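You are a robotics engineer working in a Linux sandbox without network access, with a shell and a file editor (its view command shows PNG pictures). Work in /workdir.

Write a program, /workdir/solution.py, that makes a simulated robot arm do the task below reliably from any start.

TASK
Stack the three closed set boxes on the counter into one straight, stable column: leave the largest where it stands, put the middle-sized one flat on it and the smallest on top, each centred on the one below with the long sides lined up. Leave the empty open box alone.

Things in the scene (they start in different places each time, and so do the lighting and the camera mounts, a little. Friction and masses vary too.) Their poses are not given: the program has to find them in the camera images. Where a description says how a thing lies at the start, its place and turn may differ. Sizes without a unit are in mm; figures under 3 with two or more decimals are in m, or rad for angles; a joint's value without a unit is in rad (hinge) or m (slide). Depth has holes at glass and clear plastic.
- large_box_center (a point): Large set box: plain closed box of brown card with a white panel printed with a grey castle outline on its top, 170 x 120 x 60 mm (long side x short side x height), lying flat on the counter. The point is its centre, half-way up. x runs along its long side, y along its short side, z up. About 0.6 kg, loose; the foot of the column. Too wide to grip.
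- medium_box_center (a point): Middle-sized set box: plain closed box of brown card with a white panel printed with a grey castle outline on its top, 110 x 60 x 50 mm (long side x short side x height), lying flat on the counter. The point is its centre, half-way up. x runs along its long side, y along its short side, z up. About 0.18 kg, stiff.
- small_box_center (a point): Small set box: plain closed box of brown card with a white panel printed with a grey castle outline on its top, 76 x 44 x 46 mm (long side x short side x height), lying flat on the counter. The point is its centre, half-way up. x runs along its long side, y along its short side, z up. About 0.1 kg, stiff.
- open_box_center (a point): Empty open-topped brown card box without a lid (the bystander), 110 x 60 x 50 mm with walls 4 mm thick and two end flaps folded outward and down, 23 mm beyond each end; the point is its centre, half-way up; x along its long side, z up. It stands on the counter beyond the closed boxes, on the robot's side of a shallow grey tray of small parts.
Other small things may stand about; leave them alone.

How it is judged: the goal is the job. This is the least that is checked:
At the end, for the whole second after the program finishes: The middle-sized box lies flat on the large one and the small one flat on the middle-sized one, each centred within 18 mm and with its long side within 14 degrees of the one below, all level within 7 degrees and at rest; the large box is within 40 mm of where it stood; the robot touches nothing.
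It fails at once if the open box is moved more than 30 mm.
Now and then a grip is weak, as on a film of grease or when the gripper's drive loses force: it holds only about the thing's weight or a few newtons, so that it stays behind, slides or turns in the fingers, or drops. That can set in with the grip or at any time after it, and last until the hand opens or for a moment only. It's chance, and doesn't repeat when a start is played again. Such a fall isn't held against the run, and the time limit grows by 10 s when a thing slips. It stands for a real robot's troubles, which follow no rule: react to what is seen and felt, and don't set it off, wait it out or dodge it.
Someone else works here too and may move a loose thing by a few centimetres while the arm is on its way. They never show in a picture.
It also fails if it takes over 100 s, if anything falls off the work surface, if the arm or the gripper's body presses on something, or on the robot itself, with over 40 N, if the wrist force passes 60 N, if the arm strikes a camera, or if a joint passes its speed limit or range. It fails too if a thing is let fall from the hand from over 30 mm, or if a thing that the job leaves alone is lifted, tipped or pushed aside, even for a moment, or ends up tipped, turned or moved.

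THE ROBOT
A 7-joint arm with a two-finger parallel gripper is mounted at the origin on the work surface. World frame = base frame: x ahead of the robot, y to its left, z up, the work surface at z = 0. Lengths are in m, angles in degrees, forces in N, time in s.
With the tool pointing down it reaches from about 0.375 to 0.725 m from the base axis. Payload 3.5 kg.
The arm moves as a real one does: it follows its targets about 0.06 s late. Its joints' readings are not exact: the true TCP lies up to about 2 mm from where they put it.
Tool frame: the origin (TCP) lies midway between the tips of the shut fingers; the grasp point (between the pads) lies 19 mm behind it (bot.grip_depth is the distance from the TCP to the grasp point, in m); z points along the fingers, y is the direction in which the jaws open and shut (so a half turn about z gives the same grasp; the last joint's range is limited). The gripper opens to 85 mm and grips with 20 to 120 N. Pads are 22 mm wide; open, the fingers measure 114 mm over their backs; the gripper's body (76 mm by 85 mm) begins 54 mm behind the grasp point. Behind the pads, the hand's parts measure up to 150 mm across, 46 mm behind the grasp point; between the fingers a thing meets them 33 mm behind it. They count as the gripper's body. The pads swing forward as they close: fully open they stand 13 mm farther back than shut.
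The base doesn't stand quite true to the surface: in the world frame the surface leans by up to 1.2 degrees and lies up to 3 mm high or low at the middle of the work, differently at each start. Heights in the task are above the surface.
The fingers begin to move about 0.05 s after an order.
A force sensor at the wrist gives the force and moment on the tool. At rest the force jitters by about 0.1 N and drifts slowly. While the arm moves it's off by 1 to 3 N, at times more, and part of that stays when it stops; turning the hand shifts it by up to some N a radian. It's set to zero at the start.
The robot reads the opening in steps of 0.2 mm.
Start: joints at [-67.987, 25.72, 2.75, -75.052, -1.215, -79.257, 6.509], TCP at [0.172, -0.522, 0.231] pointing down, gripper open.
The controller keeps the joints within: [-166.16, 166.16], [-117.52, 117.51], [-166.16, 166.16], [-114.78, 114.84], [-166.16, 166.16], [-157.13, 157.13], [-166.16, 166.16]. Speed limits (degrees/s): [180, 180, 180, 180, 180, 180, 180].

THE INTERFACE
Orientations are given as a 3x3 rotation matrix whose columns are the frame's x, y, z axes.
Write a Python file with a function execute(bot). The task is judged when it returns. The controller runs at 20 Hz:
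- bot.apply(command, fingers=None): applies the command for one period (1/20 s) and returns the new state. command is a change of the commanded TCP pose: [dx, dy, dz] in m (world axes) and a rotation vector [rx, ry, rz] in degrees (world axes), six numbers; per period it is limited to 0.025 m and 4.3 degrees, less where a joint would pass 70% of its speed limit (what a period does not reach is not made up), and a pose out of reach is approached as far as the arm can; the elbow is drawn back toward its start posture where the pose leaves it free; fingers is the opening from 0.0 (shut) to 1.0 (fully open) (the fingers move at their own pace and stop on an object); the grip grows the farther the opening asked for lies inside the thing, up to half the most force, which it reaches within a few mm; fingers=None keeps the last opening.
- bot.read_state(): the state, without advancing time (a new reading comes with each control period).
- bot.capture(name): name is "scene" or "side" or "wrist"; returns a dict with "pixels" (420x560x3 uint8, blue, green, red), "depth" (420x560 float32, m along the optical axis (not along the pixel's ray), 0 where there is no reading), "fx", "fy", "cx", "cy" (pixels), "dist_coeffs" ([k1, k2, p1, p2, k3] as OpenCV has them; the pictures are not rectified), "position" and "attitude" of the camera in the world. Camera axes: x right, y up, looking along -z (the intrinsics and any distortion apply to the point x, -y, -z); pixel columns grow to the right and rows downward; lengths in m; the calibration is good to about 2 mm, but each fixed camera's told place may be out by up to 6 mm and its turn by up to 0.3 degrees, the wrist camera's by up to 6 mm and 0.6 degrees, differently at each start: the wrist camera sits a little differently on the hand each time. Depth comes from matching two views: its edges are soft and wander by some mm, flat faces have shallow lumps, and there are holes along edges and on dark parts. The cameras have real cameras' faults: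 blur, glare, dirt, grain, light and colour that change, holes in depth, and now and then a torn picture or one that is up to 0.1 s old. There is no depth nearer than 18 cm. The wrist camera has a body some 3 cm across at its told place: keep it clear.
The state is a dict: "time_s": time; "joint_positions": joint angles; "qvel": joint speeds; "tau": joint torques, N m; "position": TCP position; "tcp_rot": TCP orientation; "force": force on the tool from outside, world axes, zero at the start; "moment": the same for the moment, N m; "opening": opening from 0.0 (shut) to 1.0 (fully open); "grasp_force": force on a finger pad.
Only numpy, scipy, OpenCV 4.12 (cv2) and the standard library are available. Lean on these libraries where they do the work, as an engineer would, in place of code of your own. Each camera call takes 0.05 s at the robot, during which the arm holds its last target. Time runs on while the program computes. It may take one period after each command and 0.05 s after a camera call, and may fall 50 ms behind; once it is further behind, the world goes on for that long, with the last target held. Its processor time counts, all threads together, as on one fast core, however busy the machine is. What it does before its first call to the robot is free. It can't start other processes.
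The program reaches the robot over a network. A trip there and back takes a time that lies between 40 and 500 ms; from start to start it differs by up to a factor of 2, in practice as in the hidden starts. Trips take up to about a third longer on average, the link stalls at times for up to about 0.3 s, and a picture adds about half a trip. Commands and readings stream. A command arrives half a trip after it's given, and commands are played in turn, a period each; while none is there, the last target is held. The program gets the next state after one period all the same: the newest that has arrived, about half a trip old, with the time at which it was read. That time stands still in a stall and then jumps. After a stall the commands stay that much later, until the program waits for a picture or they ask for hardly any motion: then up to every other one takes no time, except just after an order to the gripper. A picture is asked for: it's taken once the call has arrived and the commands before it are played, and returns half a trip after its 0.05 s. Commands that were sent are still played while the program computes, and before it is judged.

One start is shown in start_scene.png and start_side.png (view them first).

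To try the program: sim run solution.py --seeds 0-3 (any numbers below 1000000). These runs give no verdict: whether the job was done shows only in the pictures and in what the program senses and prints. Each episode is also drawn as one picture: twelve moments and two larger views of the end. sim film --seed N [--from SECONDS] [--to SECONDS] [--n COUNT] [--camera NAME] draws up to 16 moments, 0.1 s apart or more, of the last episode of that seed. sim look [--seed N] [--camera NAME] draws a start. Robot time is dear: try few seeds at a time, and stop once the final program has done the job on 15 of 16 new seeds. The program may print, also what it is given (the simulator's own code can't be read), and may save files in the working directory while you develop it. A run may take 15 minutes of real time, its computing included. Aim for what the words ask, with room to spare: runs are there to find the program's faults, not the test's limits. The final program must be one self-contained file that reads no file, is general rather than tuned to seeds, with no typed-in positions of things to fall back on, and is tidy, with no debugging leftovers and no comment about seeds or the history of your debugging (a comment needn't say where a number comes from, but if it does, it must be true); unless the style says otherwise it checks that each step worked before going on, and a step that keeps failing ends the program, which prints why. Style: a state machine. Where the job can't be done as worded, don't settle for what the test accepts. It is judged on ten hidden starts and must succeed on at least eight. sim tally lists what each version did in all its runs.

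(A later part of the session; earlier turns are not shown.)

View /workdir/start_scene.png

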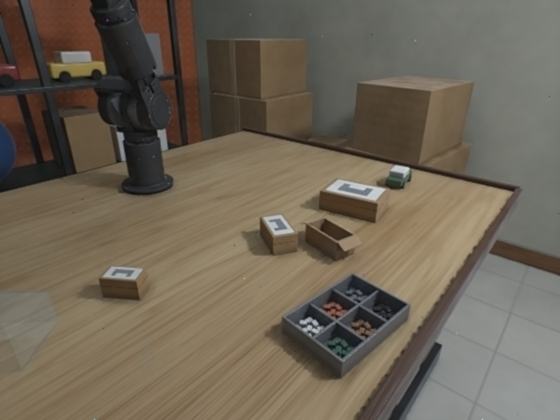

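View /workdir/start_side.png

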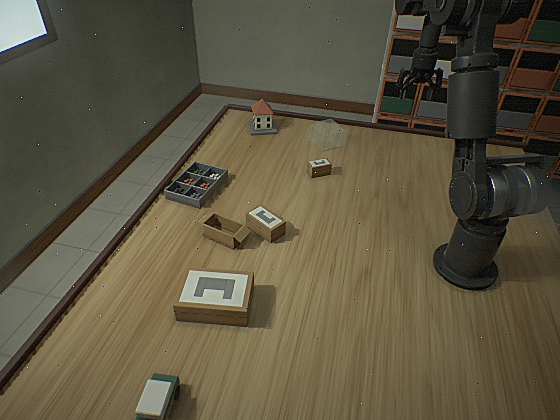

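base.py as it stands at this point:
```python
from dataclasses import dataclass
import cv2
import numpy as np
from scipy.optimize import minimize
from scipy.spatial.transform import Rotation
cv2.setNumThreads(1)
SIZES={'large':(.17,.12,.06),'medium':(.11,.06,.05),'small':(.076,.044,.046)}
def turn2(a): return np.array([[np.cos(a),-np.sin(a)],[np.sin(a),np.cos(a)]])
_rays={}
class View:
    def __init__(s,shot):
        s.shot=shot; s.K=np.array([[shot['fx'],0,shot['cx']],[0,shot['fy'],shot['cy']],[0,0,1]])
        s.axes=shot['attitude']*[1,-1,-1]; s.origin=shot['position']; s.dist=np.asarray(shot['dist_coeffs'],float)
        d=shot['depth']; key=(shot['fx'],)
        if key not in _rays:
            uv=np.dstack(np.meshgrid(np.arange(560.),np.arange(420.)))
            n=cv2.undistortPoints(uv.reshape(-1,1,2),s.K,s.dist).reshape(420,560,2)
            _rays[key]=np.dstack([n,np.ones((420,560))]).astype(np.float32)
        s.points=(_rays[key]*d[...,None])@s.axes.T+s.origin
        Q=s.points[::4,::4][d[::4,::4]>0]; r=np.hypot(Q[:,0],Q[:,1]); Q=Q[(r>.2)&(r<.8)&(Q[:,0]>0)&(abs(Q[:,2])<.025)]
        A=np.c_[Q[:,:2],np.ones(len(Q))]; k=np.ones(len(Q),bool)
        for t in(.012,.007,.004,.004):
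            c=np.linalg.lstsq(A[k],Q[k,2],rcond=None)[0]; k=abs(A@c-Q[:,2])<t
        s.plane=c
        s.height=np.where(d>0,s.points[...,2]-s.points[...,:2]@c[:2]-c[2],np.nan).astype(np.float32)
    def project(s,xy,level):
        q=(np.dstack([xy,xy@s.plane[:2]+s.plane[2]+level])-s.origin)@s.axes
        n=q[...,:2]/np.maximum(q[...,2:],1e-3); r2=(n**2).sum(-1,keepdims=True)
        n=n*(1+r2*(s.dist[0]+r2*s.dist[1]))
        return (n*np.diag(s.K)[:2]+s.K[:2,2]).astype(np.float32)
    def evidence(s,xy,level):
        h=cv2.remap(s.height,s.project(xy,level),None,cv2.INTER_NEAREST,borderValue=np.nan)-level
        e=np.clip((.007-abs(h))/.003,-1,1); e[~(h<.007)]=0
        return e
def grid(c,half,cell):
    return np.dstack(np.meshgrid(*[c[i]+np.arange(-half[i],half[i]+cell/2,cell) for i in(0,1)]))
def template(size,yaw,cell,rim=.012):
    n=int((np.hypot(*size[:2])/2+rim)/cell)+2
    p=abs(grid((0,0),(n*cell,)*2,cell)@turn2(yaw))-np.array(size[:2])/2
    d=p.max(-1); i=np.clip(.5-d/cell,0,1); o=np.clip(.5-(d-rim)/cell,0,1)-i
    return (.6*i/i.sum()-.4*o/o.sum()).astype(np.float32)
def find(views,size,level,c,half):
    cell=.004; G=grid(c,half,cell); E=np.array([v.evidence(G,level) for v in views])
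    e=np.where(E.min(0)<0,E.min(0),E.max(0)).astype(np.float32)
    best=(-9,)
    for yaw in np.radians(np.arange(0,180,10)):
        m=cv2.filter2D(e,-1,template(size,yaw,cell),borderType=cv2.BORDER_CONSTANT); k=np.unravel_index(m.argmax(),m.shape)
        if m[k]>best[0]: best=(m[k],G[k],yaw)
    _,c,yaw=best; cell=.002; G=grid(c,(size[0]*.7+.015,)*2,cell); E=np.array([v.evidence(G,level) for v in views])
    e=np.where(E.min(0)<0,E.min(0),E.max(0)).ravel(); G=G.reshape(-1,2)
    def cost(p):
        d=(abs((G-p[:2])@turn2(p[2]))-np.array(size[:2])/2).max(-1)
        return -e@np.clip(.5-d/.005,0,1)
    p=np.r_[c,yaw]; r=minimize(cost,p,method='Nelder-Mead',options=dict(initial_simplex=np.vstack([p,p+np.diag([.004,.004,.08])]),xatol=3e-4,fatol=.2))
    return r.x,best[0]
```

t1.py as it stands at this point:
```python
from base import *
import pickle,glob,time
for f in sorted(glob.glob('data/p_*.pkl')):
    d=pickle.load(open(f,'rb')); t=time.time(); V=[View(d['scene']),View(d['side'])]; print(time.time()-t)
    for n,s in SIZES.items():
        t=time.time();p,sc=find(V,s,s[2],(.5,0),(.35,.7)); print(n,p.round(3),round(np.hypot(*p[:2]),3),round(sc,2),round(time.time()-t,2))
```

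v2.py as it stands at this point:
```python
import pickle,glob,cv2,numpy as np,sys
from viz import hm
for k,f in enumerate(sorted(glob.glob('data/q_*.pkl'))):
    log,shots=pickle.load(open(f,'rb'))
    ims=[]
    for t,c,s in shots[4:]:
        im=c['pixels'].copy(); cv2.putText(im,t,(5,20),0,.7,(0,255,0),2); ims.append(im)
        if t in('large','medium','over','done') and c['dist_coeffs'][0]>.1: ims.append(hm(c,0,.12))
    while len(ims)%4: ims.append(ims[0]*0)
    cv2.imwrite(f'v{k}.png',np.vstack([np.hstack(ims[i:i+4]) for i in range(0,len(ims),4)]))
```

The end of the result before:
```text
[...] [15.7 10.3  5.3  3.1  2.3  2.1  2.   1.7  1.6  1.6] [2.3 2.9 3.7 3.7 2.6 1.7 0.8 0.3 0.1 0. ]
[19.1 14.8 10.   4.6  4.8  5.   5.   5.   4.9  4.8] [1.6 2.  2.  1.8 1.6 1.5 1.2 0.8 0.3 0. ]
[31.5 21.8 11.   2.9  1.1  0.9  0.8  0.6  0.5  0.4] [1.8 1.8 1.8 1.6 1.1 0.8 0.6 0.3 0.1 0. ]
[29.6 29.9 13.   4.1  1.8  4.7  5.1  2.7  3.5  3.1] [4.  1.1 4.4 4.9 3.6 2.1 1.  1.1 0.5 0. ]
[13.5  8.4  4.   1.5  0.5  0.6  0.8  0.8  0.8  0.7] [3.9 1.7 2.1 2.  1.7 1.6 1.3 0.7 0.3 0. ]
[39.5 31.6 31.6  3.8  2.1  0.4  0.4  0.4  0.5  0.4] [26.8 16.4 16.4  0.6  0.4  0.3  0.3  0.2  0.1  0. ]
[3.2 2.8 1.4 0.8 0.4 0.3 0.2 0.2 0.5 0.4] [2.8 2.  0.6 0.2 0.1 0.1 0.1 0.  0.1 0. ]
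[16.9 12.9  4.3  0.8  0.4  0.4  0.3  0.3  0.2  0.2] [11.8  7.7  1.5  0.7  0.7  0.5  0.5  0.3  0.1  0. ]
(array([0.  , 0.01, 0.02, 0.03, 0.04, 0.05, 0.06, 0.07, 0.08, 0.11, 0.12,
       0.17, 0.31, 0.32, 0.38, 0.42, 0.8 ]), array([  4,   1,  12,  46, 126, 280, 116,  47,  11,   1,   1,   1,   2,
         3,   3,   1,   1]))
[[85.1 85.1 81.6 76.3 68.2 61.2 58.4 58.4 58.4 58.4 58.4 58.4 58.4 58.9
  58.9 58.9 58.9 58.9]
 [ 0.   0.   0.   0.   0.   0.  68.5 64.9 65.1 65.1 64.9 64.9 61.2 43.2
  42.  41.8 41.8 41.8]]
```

```bash
cd /workdir; cat > solution.py <<'E'
"""Stack the middle-sized and the small set box on the large one.

The fixed cameras find the boxes, the wrist camera measures each one just before it is
touched, and the wrist force tells when a box is down. `Job` is the state machine.

Units are m, rad, N and s. A "level" is a height above the counter as the camera in
question sees it, which cancels the counter's lean and most of each camera's error.
"""
from collections import Counter, deque
from dataclasses import dataclass, replace
from functools import lru_cache

import cv2
import numpy as np
from scipy.optimize import minimize
from scipy.spatial.transform import Rotation

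SIZES = {"large": (0.170, 0.120, 0.060),
         "medium": (0.110, 0.060, 0.050),
         "small": (0.076, 0.044, 0.046)}
BASE_OF = {"medium": "large", "small": "medium"}
PANEL_SHARE = np.array([0.86, 0.80])    # the white panel's share of a top's length and width

PERIOD = 0.05
REACH = (0.375, 0.725)
MAX_TWIST = np.radians(125)     # hand yaw away from the arm's direction; spares the last joint
MAX_OPENING = 0.085
PAD_WIDTH = 0.022
FINGER_THICKNESS = 0.0145

LOOK_GAP = 0.130        # TCP above a top that the wrist camera measures
CHECK_GAP = 0.006       # TCP above a top for the last look before gripping
GRIP_DEPTH = 0.032      # TCP below the top of a gripped box
SQUEEZE = 0.014         # how far inside the box the opening is asked for
TRIAL_LIFT = 0.015
HOVER_GAP = 0.055       # carried box above its base, which is then just within depth range
FEEL_GAP = 0.014        # from here down the box is lowered by feel

MIN_FIXED_SCORE = 0.5
MIN_WRIST_SCORE = 0.7
CONTACT_FORCE = 3.0
BUMP_FORCE = 15.0
MAX_OFFSET, MAX_TURN, MAX_TILT = 0.006, np.radians(4), np.radians(3)
MAX_TRIES = 4
LAST_PICK_TIME = 86.0   # a pick begun later would not be finished in time


# ------------------------------------------------------------------ geometry

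def turn(angle):
    """Matrix of a turn in the plane."""
    c, s = np.cos(angle), np.sin(angle)
    return np.array([[c, -s], [s, c]])


def wrap(angle, period=2 * np.pi):
    return (angle + period / 2) % period - period / 2


def azimuth(xy):
    return np.arctan2(xy[1], xy[0])


def grid(half, cell):
    """Image of (x, y) points, `cell` apart, that covers -half..half."""
    nx, ny = np.ceil(np.broadcast_to(half, 2) / cell)
    return np.dstack(np.meshgrid(np.arange(-nx, nx + 1), np.arange(-ny, ny + 1))) * cell


def outside(points, size):
    """How far points lie outside a rectangle centred on the origin; negative inside."""
    return np.maximum(abs(points[..., 0]) - size[0] / 2, abs(points[..., 1]) - size[1] / 2)


def fit_plane(points, tolerances):
    """(a, b, c) of z = a x + b y + c, leaving out outliers at ever tighter tolerances."""
    terms = np.c_[points[:, :2], np.ones(len(points))]
    plane = np.linalg.lstsq(terms, points[:, 2], rcond=None)[0]
    for tolerance in tolerances:
        keep = abs(terms @ plane - points[:, 2]) < tolerance
        plane = np.linalg.lstsq(terms[keep], points[keep, 2], rcond=None)[0]
    return plane


@dataclass
class Box:
    """A box lying flat: the centre, long-side direction and level of its top."""
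    name: str
    xy: np.ndarray
    yaw: float
    level: float
    score: float = 0.0

    @property
    def size(self):
        return SIZES[self.name]

    @property
    def underside(self):
        return self.level - self.size[2]

    def to_local(self, xy):
        return (xy - self.xy) @ turn(self.yaw)

    def to_world(self, xy):
        return xy @ turn(self.yaw).T + self.xy

    def rests_on(self, other):
        return (abs(self.underside - other.level) < 0.002
                and outside(other.to_local(self.xy), other.size) < 0)


# ---------------------------------------------------------------- perception

@lru_cache(maxsize=None)
def pixel_rays(shape, fx, fy, cx, cy, distortion):
    """For each pixel, the point at depth 1 in OpenCV's camera axes."""
    pixels = np.dstack(np.meshgrid(np.arange(shape[1]), np.arange(shape[0]))).astype(np.float32)
    matrix = np.array([[fx, 0, cx], [0, fy, cy], [0, 0, 1]])
    flat = cv2.undistortPoints(pixels.reshape(-1, 1, 2), matrix, np.array(distortion))
    return np.dstack([flat.reshape(*shape, 2), np.ones(shape, np.float32)])


class View:
    """One picture, with the counter's plane fitted in it. `shift` corrects the camera's place."""

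    def __init__(self, shot, shift=(0.0, 0.0)):
        depth = shot["depth"]
        self.pixels = shot["pixels"]
        self.focal = np.array([shot["fx"], shot["fy"]])
        self.centre = np.array([shot["cx"], shot["cy"]])
        self.distortion = tuple(shot["dist_coeffs"])
        self.axes = np.asarray(shot["attitude"]) * [1, -1, -1]
        self.origin = shot["position"] + np.r_[shift, 0.0]
        rays = pixel_rays(depth.shape, *self.focal, *self.centre, self.distortion)
        points = (rays * np.where(depth > 0, depth, np.nan)[..., None]) @ self.axes.T + self.origin
        sparse = points[::4, ::4].reshape(-1, 3)
        counter = sparse[(abs(sparse[:, 2]) < 0.025) & (np.hypot(*sparse[:, :2].T) < 0.85)]
        self.plane = fit_plane(counter, (0.012, 0.007, 0.004, 0.004))
        self.xy = points[..., :2]
        self.levels = (points[..., 2] - self.counter_z(self.xy)).astype(np.float32)

    def counter_z(self, xy):
        return xy @ self.plane[:2] + self.plane[2]

    def sample(self, image, xy, level):
        """Values of `image` where the points `xy` at `level` appear; NaN outside the picture."""
        local = (np.dstack([xy, self.counter_z(xy) + level]) - self.origin) @ self.axes
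        flat = local[..., :2] / np.maximum(local[..., 2:], 1e-3)
        r2 = flat[..., :1] ** 2 + flat[..., 1:] ** 2
        k1, k2, _, _, k3 = self.distortion
        pixels = flat * (1 + r2 * (k1 + r2 * (k2 + r2 * k3))) * self.focal + self.centre
        return cv2.remap(image, pixels.astype(np.float32), None, cv2.INTER_NEAREST,
                         borderValue=np.nan)

    def surface_evidence(self, xy, level):
        """+1 where there is a surface at `level`, -1 where one sees past it, 0 where hidden."""
        above = self.sample(self.levels, xy, level) - level
        return np.where(above < 0.007, np.clip((0.007 - abs(above)) / 0.003, -1, 1), 0)

    def warmth(self):
        """Red minus blue over brightness: high on brown card, low on the panel, in shade too."""
        blue, green, red = cv2.split(cv2.GaussianBlur(self.pixels, (5, 5), 0).astype(np.float32))
        return (red - blue) / (red + green + blue + 1)


def rectangle_kernel(size, yaw, cell, rim=0.012):
    """Kernel that scores 1 on evidence of +1 inside the rectangle and -1 around it."""
    distance = outside(grid(np.hypot(*size[:2]) / 2 + 1.5 * rim, cell) @ turn(yaw), size)
    inner = np.clip(0.5 - distance / cell, 0, 1)
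    ring = np.clip(0.5 - (distance - rim) / cell, 0, 1) - inner
    return (0.6 * inner / inner.sum() - 0.4 * ring / ring.sum()).astype(np.float32)


def fit_rectangle(points, evidence, size, free_scale=False):
    """(x, y, yaw[, scale]) of the rectangle near the origin that encloses the most evidence."""
    known = evidence != 0
    points, evidence = points[known], evidence[known]

    def cost(p):
        scaled = np.multiply(size, p[3] if free_scale else 1)
        distance = outside((points - p[:2]) @ turn(p[2]), scaled)
        return -evidence @ np.clip(0.5 - distance / 0.004, 0, 1)

    count = 4 if free_scale else 3
    start = np.array([0, 0, 0, 1.0])[:count]
    simplex = np.vstack([start, start + np.diag([0.004, 0.004, 0.06, -0.06][:count])])
    options = {"initial_simplex": simplex, "xatol": 5e-4, "fatol": 0.2}
    return minimize(cost, start, method="Nelder-Mead", options=options).x


def find_box(views, name, level, centre, radius, others=()):
    """Best match for the top of box `name` at `level`, within `radius` of `centre`.

    The tops of the `others` are not taken for it. The score is 1 for a perfect match;
    hidden parts count neither for nor against it.
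    """
    size = SIZES[name]

    def evidence_at(xy):
        each = np.array([view.surface_evidence(xy, level) for view in views])
        evidence = each.sum(0) / np.maximum((each != 0).sum(0), 1)
        for other in others:
            if abs(other.level - level) < 0.012:
                evidence[outside(other.to_local(xy), other.size) < 0.004] = -1
        return evidence.astype(np.float32)

    cell = 0.004
    xy = grid(np.add(radius, 0.7 * size[0]), cell) + centre
    evidence = evidence_at(xy)
    allowed = (outside(xy - centre, 2 * np.broadcast_to(radius, 2)) <= 0) \
        & (np.hypot(xy[..., 0], xy[..., 1]) < REACH[1] + 0.02)
    box = Box(name, np.asarray(centre), 0.0, level)
    for yaw in np.radians(np.arange(0, 180, 10)):
        scores = allowed * cv2.filter2D(evidence, -1, rectangle_kernel(size, yaw, cell))
        best = np.unravel_index(scores.argmax(), scores.shape)
        if scores[best] > box.score:
            box = Box(name, xy[best], yaw, level, float(scores[best]))

    local = grid(np.array(size[:2]) / 2 + 0.02, 0.0015)
    fit = fit_rectangle(local, evidence_at(box.to_world(local)), size)
    box = replace(box, xy=box.to_world(fit[:2]), yaw=box.yaw + fit[2])
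    return box


def visible_match(view, box):
    """Share of the visible top, or of the visible ring around it, that agrees with `box`."""
    local = grid(np.array(box.size[:2]) / 2 + 0.012, 0.002)
    evidence = view.surface_evidence(box.to_world(local), box.level)
    distance = outside(local, box.size)
    top, ring = evidence[distance < -0.002], evidence[distance > 0.004]
    if (top > 0).mean() < 0.08:
        return 0.0
    return min((top > 0).sum() / (top != 0).sum(), (ring < 0).sum() / max((ring != 0).sum(), 1))


def top_tilt(view, box):
    """Angle between a box's top and the counter."""
    local = grid(np.array(box.size[:2]) / 2 - 0.004, 0.002)
    above = view.sample(view.levels, box.to_world(local), box.level) - box.level
    near = abs(above) < 0.012
    return np.arctan(np.hypot(*fit_plane(np.c_[local[near], above[near]], (0.003, 0.002))[:2]))


def find_panel(view, box):
    """The white panel on a top too close for depth, or None if it isn't about where expected.

    Returns its (x, y, yaw, scale) relative to `box`, whose x axis must point to the camera's
    side of the hand; only that half is used, as the fingers cover the other.
    """
    size = box.size[:2] * PANEL_SHARE
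    local = grid(np.array(box.size[:2]) / 2 + 0.002, 0.001)
    local = local[:, local[0, :, 0] > -0.005]
    warmth = view.sample(view.warmth(), box.to_world(local), box.level)
    seen = np.isfinite(warmth)
    white, brown = np.percentile(warmth[seen], (20, 92))
    if brown - white < 0.04:
        return None
    evidence = np.where(seen, np.clip(4 * ((white + brown) / 2 - warmth) / (brown - white), -1, 1), 0)
    fit = fit_rectangle(local, evidence, size, free_scale=True)
    distance = outside((local - fit[:2]) @ turn(fit[2]), size * fit[3])
    inner, rim = evidence[distance < -0.001], evidence[(distance > 0.001) & (distance < 0.004)]
    if inner.size == 0 or rim.size == 0 or (inner > 0).mean() < 0.85 or (rim < 0).mean() < 0.75:
        return None
    return fit


def plan_grip(view, box):
    """(clearance, shift along the box, opening) that keeps the fingers off the neighbours."""
    floor = box.level - GRIP_DEPTH - 0.005
    local = grid(0.1, 0.001)
    own = np.zeros(view.levels.shape, np.uint8)
    index = np.arange(own.size, dtype=np.float32).reshape(own.shape)
    pixels = view.sample(index, box.to_world(local), box.level)[outside(local, box.size) < 0.002]
    own.flat[pixels[np.isfinite(pixels)].astype(int)] = 1
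    holes = cv2.morphologyEx(np.isnan(view.levels).astype(np.uint8), cv2.MORPH_OPEN, np.ones((7, 7)))
    smeared = cv2.dilate(own | holes, np.ones((7, 7))) > 0
    raised = cv2.morphologyEx((view.levels > floor).astype(np.uint8), cv2.MORPH_OPEN, np.ones((2, 2)))
    points = box.to_local(view.xy[(raised > 0) & ~smeared])
    points = points[(outside(points, box.size) > 0.004) & (outside(points, (0, 0)) < 0.1)]

    plans = []
    for shift in np.array([0, 0.1, -0.1, 0.2, -0.2]) * box.size[0]:
        for play in (0.024, 0.016, 0.010):
            opening = box.size[1] + play
            span = (PAD_WIDTH, opening + 2 * FINGER_THICKNESS)
            clearance = outside(points - (shift, 0), span).min(initial=1.0)
            plans.append((clearance, shift, opening))
    return max(plans, key=lambda plan: min(plan[0], 0.006))


# -------------------------------------------------------------------- motion

class Setback(Exception):
    """A step did not work; the job carries on in the state `resume`."""

    def __init__(self, reason, resume):
        super().__init__(reason)
        self.resume = resume


class Interrupted(Exception):
    """A move was cut short by a bump or by the loss of the box."""


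class Arm:
    """Watched moves of the downward-pointing hand."""

    def __init__(self, bot):
        self.bot = bot
        self.state = bot.read_state()
        self.lag = 0.3                  # from giving a command to reading its effect
        self.lean = Rotation.identity()
        self.held_width = None

    @property
    def position(self):
        return np.array(self.state["position"])

    @property
    def yaw(self):
        direction = azimuth(self.state["position"])
        return direction + wrap(azimuth(self.state["tcp_rot"][:, 0]) - direction)

    @property
    def opening(self):
        return self.state["opening"] * MAX_OPENING

    @property
    def time(self):
        return self.state["time_s"]

    def yaw_along(self, xy, yaw):
        """The hand yaw parallel to `yaw` at `xy` that takes the least turning."""
        twist = wrap(yaw - azimuth(xy), np.pi)
        options = [t for t in (twist, twist - np.pi, twist + np.pi) if abs(t) <= MAX_TWIST]
        now = self.yaw - azimuth(self.position)
        return azimuth(xy) + min(options, key=lambda t: abs(t - now))

    def capture(self, camera):
        shot = self.bot.capture(camera)
        self.state = self.bot.read_state()
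        return shot

    def step(self, shift=(0, 0, 0), spin=(0, 0, 0), opening=None):
        """Command one period; tell whether the reading that came back is a new one."""
        before = self.time
        fingers = None if opening is None else min(opening / MAX_OPENING, 1.0)
        self.state = self.bot.apply(np.r_[shift, spin], fingers)
        if self.held_width is not None and self.opening < self.held_width - 0.006:
            self.held_width = None
            raise Interrupted("the box slipped out of the fingers")
        return self.time > before

    def wait(self, duration):
        end = self.time + duration
        while self.time < end:
            self.step()

    def settle(self, goal=None):
        """Wait until the TCP stands still: briefly if at `goal`, else long enough for a stall."""
        self.wait(self.lag)
        recent = deque([self.position], maxlen=10)
        for _ in range(60):
            if self.step():
                recent.append(self.position)
                arrived = goal is not None and np.linalg.norm(self.position - goal) < 0.003
                count = 3 if arrived else recent.maxlen
                if len(recent) >= count and np.ptp(list(recent)[-count:], axis=0).max() < 0.0005:
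                    return

    def set_fingers(self, opening):
        """Order an opening and wait until the fingers have moved and stopped."""
        start = self.opening
        self.held_width = None
        self.step(opening=opening)
        recent = deque(maxlen=4)
        deadline = self.time + 2.0
        while self.time < deadline and abs(self.opening - opening) > 0.0015:
            if self.step() and abs(self.opening - start) > 0.002:
                recent.append(self.opening)
                if len(recent) == recent.maxlen and np.ptp(recent) < 0.0007:
                    return

    def move(self, goal, yaw=None, speed=0.2, bump=BUMP_FORCE):
        """Go to `goal` on a straight line, bent outward where that leaves the reach.

        Returns the distance from the goal that is left.
        """
        start, attitude = self.position, Rotation.from_matrix(self.state["tcp_rot"])
        yaw = self.yaw if yaw is None else yaw
        swing = yaw - self.yaw
        duration = max(np.linalg.norm(goal - start) / speed, abs(swing) / np.radians(42), 0.2) + 0.2
        t = np.linspace(0, 1, int(duration / PERIOD) + 1)[:, None]
        share = t ** 3 * (10 - 15 * t + 6 * t ** 2)

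        path = start + share * (goal - start)
        radius = np.hypot(path[:, :1], path[:, 1:2])
        path[:, :2] *= np.maximum(1, min(REACH[0] + 0.03, radius[0, 0], radius[-1, 0]) / radius)
        swung = Rotation.from_rotvec(share * [0, 0, swing]) * attitude
        wanted = self.lean * Rotation.from_euler("xz", [np.pi, yaw])
        attitudes = Rotation.from_rotvec(share * (wanted * swung[-1].inv()).as_rotvec()) * swung
        spins = (attitudes[1:] * attitudes[:-1].inv()).as_rotvec(degrees=True)

        force = self.state["force"]
        for shift, spin in zip(np.diff(path, axis=0), spins):
            while not self.step(shift, spin) and speed < 0.05:
                shift = spin = (0, 0, 0)
            change = self.state["force"] - force
            if np.linalg.norm(change) > bump and change @ shift < 0:
                raise Interrupted("the hand bumped into something")
        self.settle(goal)
        return np.linalg.norm(self.position - goal)

    def rise(self, z):
        """Go straight up to at least `z`."""
        if self.position[2] < z - 0.003:
            self.move(np.r_[self.position[:2], z], speed=0.15)

    def feel_down(self, expected_z):
        """Creep down until the held box is carried by something; tell whether it is.

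        The pace keeps the travel within one lag to about 2 mm, and half that around
        `expected_z`. No travel is commanded while the link stalls.
        """
        forces = []
        for _ in range(4):
            self.step()
            forces.append(self.state["force"][2])
        rest = np.mean(forces)
        z, fresh = self.position[2], True
        while z > expected_z - 0.006:
            if self.state["force"][2] - rest > CONTACT_FORCE:
                self.wait(self.lag + 0.1)
                if self.state["force"][2] - rest > CONTACT_FORCE / 2:
                    return True
            travel = fresh * PERIOD / self.lag * (0.002 if z > expected_z + 0.003 else 0.001)
            fresh = self.step((0, 0, -travel))
            z -= travel
        self.wait(self.lag + 0.1)
        return self.state["force"][2] - rest > 1.0


# ------------------------------------------------------------- state machine

class Job:
    """Each state is a method that returns the next state, or None when the column stands.

        survey -> calibrate -> aim -> grip -> lift -> carry -> align -> lower -> release
               -> inspect -> aim (next box, or the same one again) | done

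    A state that finds its step has not worked raises a Setback. A bump or a dropped box
    leads to `recover`, and from there back to `survey`.
    """

    def __init__(self, bot):
        self.arm = Arm(bot)
        self.boxes = {}
        self.name = "medium"            # the box being worked on
        self.plane = np.zeros(3)        # the counter in the robot's frame
        self.camera_shift = None        # correction of the wrist camera's place, hand axes
        self.fixed_views = []
        self.grip_shift = 0.0           # TCP along the box, from its centre
        self.grip_height = 0.0          # TCP above the underside of the held box
        self.panel = None               # the held box's panel as seen when gripped
        self.setbacks = Counter()

    def run(self):
        state = self.survey
        while state is not None:
            try:
                state = state()
                continue
            except Setback as setback:
                reason, resume = str(setback), setback.resume
            except Interrupted as interruption:
                reason, resume = str(interruption), self.recover
            print(f"{self.arm.time:.1f} s, {state.__name__} ({self.name} box): {reason}")
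            self.setbacks[state, self.name] += 1
            if self.setbacks[state, self.name] >= MAX_TRIES or resume is None:
                print(f"Stopped, the column is not finished: {reason}.")
                return
            state = resume
        print(f"{self.arm.time:.1f} s: the column stands.")

    # helpers

    @property
    def box(self):
        return self.boxes[self.name]

    @property
    def base(self):
        return self.boxes[BASE_OF[self.name]]

    def point(self, xy, level):
        """The point at `level` above the counter, in the robot's frame."""
        return np.r_[xy, xy @ self.plane[:2] + self.plane[2] + level]

    def travel_level(self):
        """A level at which the empty hand is clear of every box."""
        return max(box.level for box in self.boxes.values()) + 0.08

    def hover(self, box, yaw=None):
        """Bring the empty hand to its looking place above `box`."""
        arm = self.arm
        level = max(box.level + LOOK_GAP, self.travel_level())
        if np.linalg.norm(arm.position[:2] - box.xy) > 0.06:
            arm.rise(self.point(arm.position[:2], self.travel_level())[2])
        arm.move(self.point(box.xy, level), arm.yaw_along(box.xy, box.yaw) if yaw is None else yaw)

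    def look(self):
        """Take a wrist view, and with it set the counter's height where the hand is."""
        shift = (0, 0) if self.camera_shift is None else turn(self.arm.yaw) @ self.camera_shift
        view = View(self.arm.capture("wrist"), shift)
        xy = self.arm.position[:2]
        self.plane[2] = view.counter_z(xy) - xy @ self.plane[:2]
        return view

    def measure(self, view, name, resume):
        """Update box `name` from a wrist view, searching around where it was last seen."""
        last = self.boxes[name]
        box = find_box([view], name, last.level, last.xy, 0.06)
        if visible_match(view, box) < MIN_WRIST_SCORE:
            raise Setback(f"the {name} box is not where it was", resume)
        box.yaw = self.arm.yaw + wrap(box.yaw - self.arm.yaw, np.pi)
        self.boxes[name] = box
        return box

    def held_panel(self):
        """The panel of the held box, relative to where it belongs in the hand."""
        view = self.look()
        tcp, yaw = self.arm.position, self.arm.yaw
        xy = tcp[:2] - turn(yaw) @ (self.grip_shift, 0)
        level = tcp[2] - view.counter_z(xy) - self.grip_height + self.box.size[2]
        return find_panel(view, Box(self.name, xy, yaw, level))

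    def has_slid(self):
        """Whether the box no longer sits in the hand as it was gripped."""
        panel = self.held_panel()
        if panel is None or self.panel is None:
            return True
        return bool((abs(panel - self.panel) > (0.003, 0.003, 0.05, 0.035)).any())

    def pick(self, name):
        if self.arm.time > LAST_PICK_TIME:
            raise Setback(f"no time is left to place the {name} box", None)
        self.name = name
        return self.calibrate if self.camera_shift is None else self.aim

    # states

    def survey(self):
        """Find all three boxes with the fixed cameras, on the counter or on each other."""
        shots, times = [], []
        for camera in ("scene", "side"):
            shots.append(self.arm.capture(camera))
            times.append(self.arm.time)
        views = self.fixed_views = [View(shot) for shot in shots]
        first = not self.boxes
        if first:
            self.plane = np.mean([view.plane for view in views], axis=0)
            self.arm.lean = Rotation.from_rotvec([self.plane[1], -self.plane[0], 0])
            self.arm.lag = float(np.clip((times[1] - times[0]) / 1.5 + 0.1, 0.25, 0.7))

        found = {}
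        for name, size in SIZES.items():
            others = list(found.values())
            options = [find_box(views, name, size[2], (0.45, 0), (0.3, 0.65), others)]
            if not first:
                options += [find_box(views, name, other.level + size[2], other.xy, 0.08)
                            for other in others]
            found[name] = max(options, key=lambda box: box.score)
            if found[name].score < MIN_FIXED_SCORE:
                raise Setback(f"the {name} box is not seen lying flat", self.survey)
        self.boxes = found
        return self.inspect if found["medium"].rests_on(found["large"]) else self.pick("medium")

    def calibrate(self):
        """Find the wrist camera's offset from how a box seems to move as the hand turns.

        The third look repeats the first, to make sure the box itself did not move.
        """
        yaw = self.arm.yaw_along(self.box.xy, self.box.yaw)
        turned = yaw - np.copysign(np.pi / 2, yaw - azimuth(self.box.xy))
        seen = []
        for heading in (yaw, turned, yaw):
            self.hover(self.box, heading)
            seen.append(self.measure(self.look(), self.name, self.survey).xy)
        shift = np.linalg.solve(turn(turned) - turn(yaw), (seen[0] + seen[2]) / 2 - seen[1])
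        if np.linalg.norm(seen[2] - seen[0]) > 0.004 or np.linalg.norm(shift) > 0.014:
            raise Setback("the looks from two sides disagree", self.calibrate)
        self.camera_shift = shift
        return self.aim

    def aim(self):
        """Measure the box from above and bring the fingers down to just over its top."""
        arm = self.arm
        self.hover(self.box)
        view = self.look()
        box = self.measure(view, self.name, self.survey)
        if np.linalg.norm(box.xy - arm.position[:2]) > 0.02:
            self.hover(box)
            view = self.look()
            box = self.measure(view, self.name, self.survey)
        clearance, self.grip_shift, opening = plan_grip(view, box)
        if clearance < 0.002:
            raise Setback("there is no room for the fingers", self.aim)

        arm.step(opening=opening)
        goal = self.point(box.to_world(np.array([self.grip_shift, 0])), box.level + CHECK_GAP)
        if arm.move(goal, box.yaw, speed=0.12) > 0.002 and arm.move(goal, box.yaw) > 0.004:
            raise Setback("the box is out of reach", self.aim)
        panel = find_panel(self.look(), box)
        if panel is None or (abs(panel[:3]) > (0.006, 0.003, 0.08)).any():
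            raise Setback("the box is no longer under the fingers", self.aim)
        return self.grip

    def grip(self):
        """Go down around the box and close on it."""
        arm, box = self.arm, self.box
        xy = box.to_world(np.array([self.grip_shift, 0]))
        arm.move(self.point(xy, box.level - GRIP_DEPTH), box.yaw, speed=0.035, bump=6.0)
        arm.set_fingers(box.size[1] - SQUEEZE)
        if abs(arm.opening - box.size[1]) > 0.005:
            raise Setback("the fingers did not close on the box's width", self.recover)
        arm.held_width = box.size[1]
        self.grip_shift = box.to_local(arm.position[:2])[0]
        self.grip_height = arm.position[2] - self.point(box.xy, box.underside)[2]
        self.panel = self.held_panel()
        return self.lift

    def lift(self):
        """Raise the box a little and see that it came along."""
        self.arm.move(self.arm.position + (0, 0, TRIAL_LIFT), speed=0.04)
        if self.panel is not None and self.has_slid():
            raise Setback("the box slides in the fingers", self.put_back)
        return self.carry

    def put_back(self):
        """Set a badly held box down where it was picked, to grip it afresh."""
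        self.arm.feel_down(self.point(self.box.xy, self.box.underside + self.grip_height)[2])
        self.arm.set_fingers(MAX_OPENING)
        self.arm.rise(self.point(self.box.xy, self.box.level + LOOK_GAP)[2])
        return self.aim

    def over_base(self, gap):
        """TCP position and yaw that hold the box centred `gap` above its base."""
        yaw = self.arm.yaw_along(self.base.xy, self.base.yaw)
        xy = self.base.xy + turn(yaw) @ (self.grip_shift, 0)
        return self.point(xy, self.base.level + gap + self.grip_height), yaw

    def carry(self):
        """Lift the box above everything on the way and take it over its base."""
        goal, yaw = self.over_base(HOVER_GAP)
        self.arm.rise(goal[2])
        self.arm.move(goal, yaw, speed=0.16)
        return self.align

    def align(self):
        """Measure the base past the held box, until the hand is over its centre."""
        for _ in range(MAX_TRIES):
            self.measure(self.look(), self.base.name, self.find_base)
            goal, yaw = self.over_base(HOVER_GAP)
            if np.linalg.norm((goal - self.arm.position)[:2]) < 0.008 and abs(yaw - self.arm.yaw) < 0.1:
                return self.lower
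            self.arm.move(goal, yaw, speed=0.1)
        raise Setback("the hand does not come to rest over the base", self.find_base)

    def find_base(self):
        """Look for a base that the wrist camera has lost with the fixed cameras."""
        views = [View(self.arm.capture(camera)) for camera in ("scene", "side")]
        base = find_box(views, self.base.name, self.base.level, self.base.xy, 0.15)
        if base.score < MIN_FIXED_SCORE:
            raise Setback(f"the {base.name} box is not seen", self.find_base)
        self.boxes[base.name] = base
        return self.carry

    def lower(self):
        """Set the box down. If it has slid it may hang low, so all the way goes by feel."""
        arm = self.arm
        for gap in (HOVER_GAP, 2 * FEEL_GAP, FEEL_GAP):
            goal, yaw = self.over_base(gap)
            arm.move(goal, yaw, speed=0.06, bump=6.0)
            if gap > FEEL_GAP and self.has_slid():
                print(f"{arm.time:.1f} s, lower ({self.name} box): it has slid; going by feel")
                break
        if not arm.feel_down(self.over_base(0)[0][2]):
            raise Setback("nothing carries the box", self.carry)
        return self.release

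    def release(self):
        """Let go and back straight up."""
        self.arm.set_fingers(MAX_OPENING)
        if self.arm.opening < self.box.size[1] + 0.015:
            raise Setback("the fingers did not open", self.release)
        box = self.boxes[self.name] = replace(self.base, name=self.name,
                                              level=self.base.level + self.box.size[2])
        self.arm.rise(self.point(box.xy, box.level + LOOK_GAP)[2])
        return self.inspect

    def inspect(self):
        """Measure the column from above, and choose the box that is missing or askew."""
        column = [self.boxes["large"]]
        for name in BASE_OF:
            if self.boxes[name].rests_on(column[-1]):
                column.append(self.boxes[name])
        self.hover(column[-1])
        view = self.look()
        column = [self.measure(view, box.name, self.survey) for box in column]
        for below, box in zip(column, column[1:]):
            offset = np.linalg.norm(box.xy - below.xy)
            twist, tilt = abs(wrap(box.yaw - below.yaw, np.pi)), top_tilt(view, box) if box is column[-1] else 0.0
            print(f"{self.arm.time:.1f} s: {box.name} on {below.name}, {offset * 1000:.1f} mm off "
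                  f"centre, turned {np.degrees(twist):.1f} deg, tilted {np.degrees(tilt):.1f} deg")
            if offset > MAX_OFFSET or twist > MAX_TURN or tilt > MAX_TILT:
                self.name = box.name
                if box is not column[-1]:
                    raise Setback("it has shifted under the small box", None)
                raise Setback("it lies askew", self.pick(box.name))
        return self.pick("small") if len(column) < len(SIZES) else None

    def recover(self):
        """After a bump or a drop: set down what is held, open the hand and back away upward."""
        arm = self.arm
        arm.settle()
        if arm.held_width is not None:
            arm.feel_down(self.point(arm.position[:2], self.grip_height)[2])
        arm.set_fingers(min(self.box.size[1] + 0.02, MAX_OPENING))
        arm.rise(self.point(arm.position[:2], self.travel_level() + 0.06)[2])
        arm.set_fingers(MAX_OPENING)
        return self.survey


def execute(bot):
    cv2.setNumThreads(1)
    Job(bot).run()
E
cat > t3.py <<'E'
from solution import *
import pickle,glob,time
for f in sorted(glob.glob('data/p_*.pkl')):
    d=pickle.load(open(f,'rb')); V=[View(d['scene']),View(d['side'])]; found=[]
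    for n,s in SIZES.items():
        t=time.time();b=find_box(V,n,s[2],(.45,0),(.3,.65),found); t=time.time()-t
        b2=find_box(V,n,s[2],(.45,0),(.3,.65),found+[b]); found.append(b)
        print(n,b.xy.round(3),round(b.yaw,2),round(b.score,2),round(t,2),'next',b2.xy.round(2),round(b2.score,2))
for f in sorted(glob.glob('data/q_*.pkl')):
    log,shots=pickle.load(open(f,'rb'))
    for t,c,s in shots[2:]:
        if c['dist_coeffs'][0]<.1: continue
        v=View(c); p=s['position']; yaw=azimuth(s['tcp_rot'][:,0])
        if t in SIZES or t in('over','done'):
            n=t if t in SIZES else 'large'
            t0=time.time(); b=find_box([v],n,SIZES[n][2],p[:2],.06); print(t,b.xy.round(4),round(b.yaw%np.pi,3),round(b.score,2),round(visible_match(v,b),2),round(np.degrees(top_tilt(v,b)),2),plan_grip(v,b) if n!='large' else '',round(time.time()-t0,2))
        if t in('pre','grip','lift','over'):
            r=find_panel(v,Box('medium',p[:2],yaw,p[2]-v.counter_z(p[:2])+.03)); print(t,None if r is None else r.round(4))
E
OMP_NUM_THREADS=1 python t3.py
```

```text
large [0.556 0.292] 2.13 0.79 0.13 next [0.45 0.  ] 0.0
medium [ 0.486 -0.419] 0.64 0.63 0.09 next [0.57 0.03] 0.22
small [0.572 0.033] 0.13 0.64 0.08 next [0.58 0.22] 0.43
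large [0.529 0.254] 1.63 0.76 0.11 next [ 0.47 -0.56] 0.21
medium [ 0.564 -0.256] 1.07 0.71 0.08 next [0.53 0.02] 0.28
small [0.53  0.026] 1.28 0.65 0.07 next [0.56 0.18] 0.42
large [ 0.513 -0.274] 1.83 0.73 0.17 next [ 0.47 -0.56] 0.22
medium [0.509 0.409] -0.0 0.72 0.09 next [0.47 0.  ] 0.33
small [0.463 0.004] 1.45 0.68 0.07 next [0.74 0.06] 0.41
large [0.472 0.037] 1.74 0.74 0.11 next [ 0.48 -0.56] 0.21
medium [0.521 0.388] 2.24 0.66 0.09 next [ 0.57 -0.22] 0.31
small [ 0.568 -0.231] 1.82 0.64 0.06 next [ 0.51 -0.03] 0.38
large [ 0.517 -0.034] 0.52 0.8 0.12 next [ 0.46 -0.57] 0.22
medium [0.54  0.258] 0.94 0.74 0.08 next [ 0.57 -0.21] 0.26
small [ 0.566 -0.207] 1.32 0.74 0.06 next [0.64 0.11] 0.41
large [ 0.434 -0.264] 1.94 0.75 0.11 next [ 0.46 -0.56] 0.21
medium [ 0.623 -0.017] 1.8 0.74 0.09 next [0.35 0.27] 0.36
small [0.344 0.275] 2.58 0.7 0.07 next [0.7  0.09] 0.45
large [0.4676 0.0356] 1.732 0.94 1.0 0.02  0.04
large [0.4637 0.0321] 1.733 0.94 1.0 0.04  0.03
large [0.4647 0.0345] 1.733 0.94 1.0 0.07  0.04
small [0.5412 0.3604] 2.347 0.55 0.54 0.11 (np.float64(-0.010880760910806538), np.float64(-0.0152), 0.068) 0.02
medium [0.5327 0.3733] 2.31 0.89 1.0 0.07 (np.float64(0.07980375184093721), np.float64(0.0), 0.08399999999999999) 0.03
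medium [0.5332 0.373 ] 2.309 0.9 1.0 0.03 (np.float64(1.0), np.float64(0.0), 0.08399999999999999) 0.03
pre [-5.8000e-03 -0.0000e+00  2.0000e-04  1.0415e+00]
grip [-7.200e-03  9.000e-04 -3.750e-02  1.073e+00]
lift [-5.8000e-03 -3.0000e-04 -2.6200e-02  1.0414e+00]
over [0.4654 0.0359] 1.729 0.36 1.0 0.07  0.03
over [-0.0084  0.0018 -0.0483  1.088 ]
done [0.4647 0.0346] 1.733 0.65 1.0 0.04  0.04
large [0.5623 0.2898] 2.137 0.9 1.0 0.04  0.03
large [0.558  0.2937] 2.138 0.91 1.0 0.02  0.04
large [0.5612 0.2925] 2.14 0.91 1.0 0.01  0.03
small [0.5707 0.0318] 0.111 0.87 1.0 0.32 (np.float64(0.05354336453436344), np.float64(0.0), 0.068) 0.03
medium [ 0.4792 -0.4216] 0.632 0.88 1.0 0.07 (np.float64(0.07037134118790588), np.float64(0.0), 0.08399999999999999) 0.03
medium [ 0.48   -0.4211] 0.633 0.87 1.0 0.13 (np.float64(1.0), np.float64(0.0), 0.08399999999999999) 0.03
pre [-3.0000e-04  4.0000e-03  2.0000e-04  1.0002e+00]
grip [-5.0000e-04  3.9000e-03 -1.0000e-04  1.0044e+00]
lift [-1.3000e-03  3.5000e-03  4.0000e-04  1.0203e+00]
over [0.5607 0.2938] 2.131 0.35 1.0 0.05  0.04
over [-1.3000e-03  3.5000e-03 -2.0000e-04  1.0206e+00]
done [0.5611 0.2929] 2.142 0.61 1.0 0.06  0.04
```

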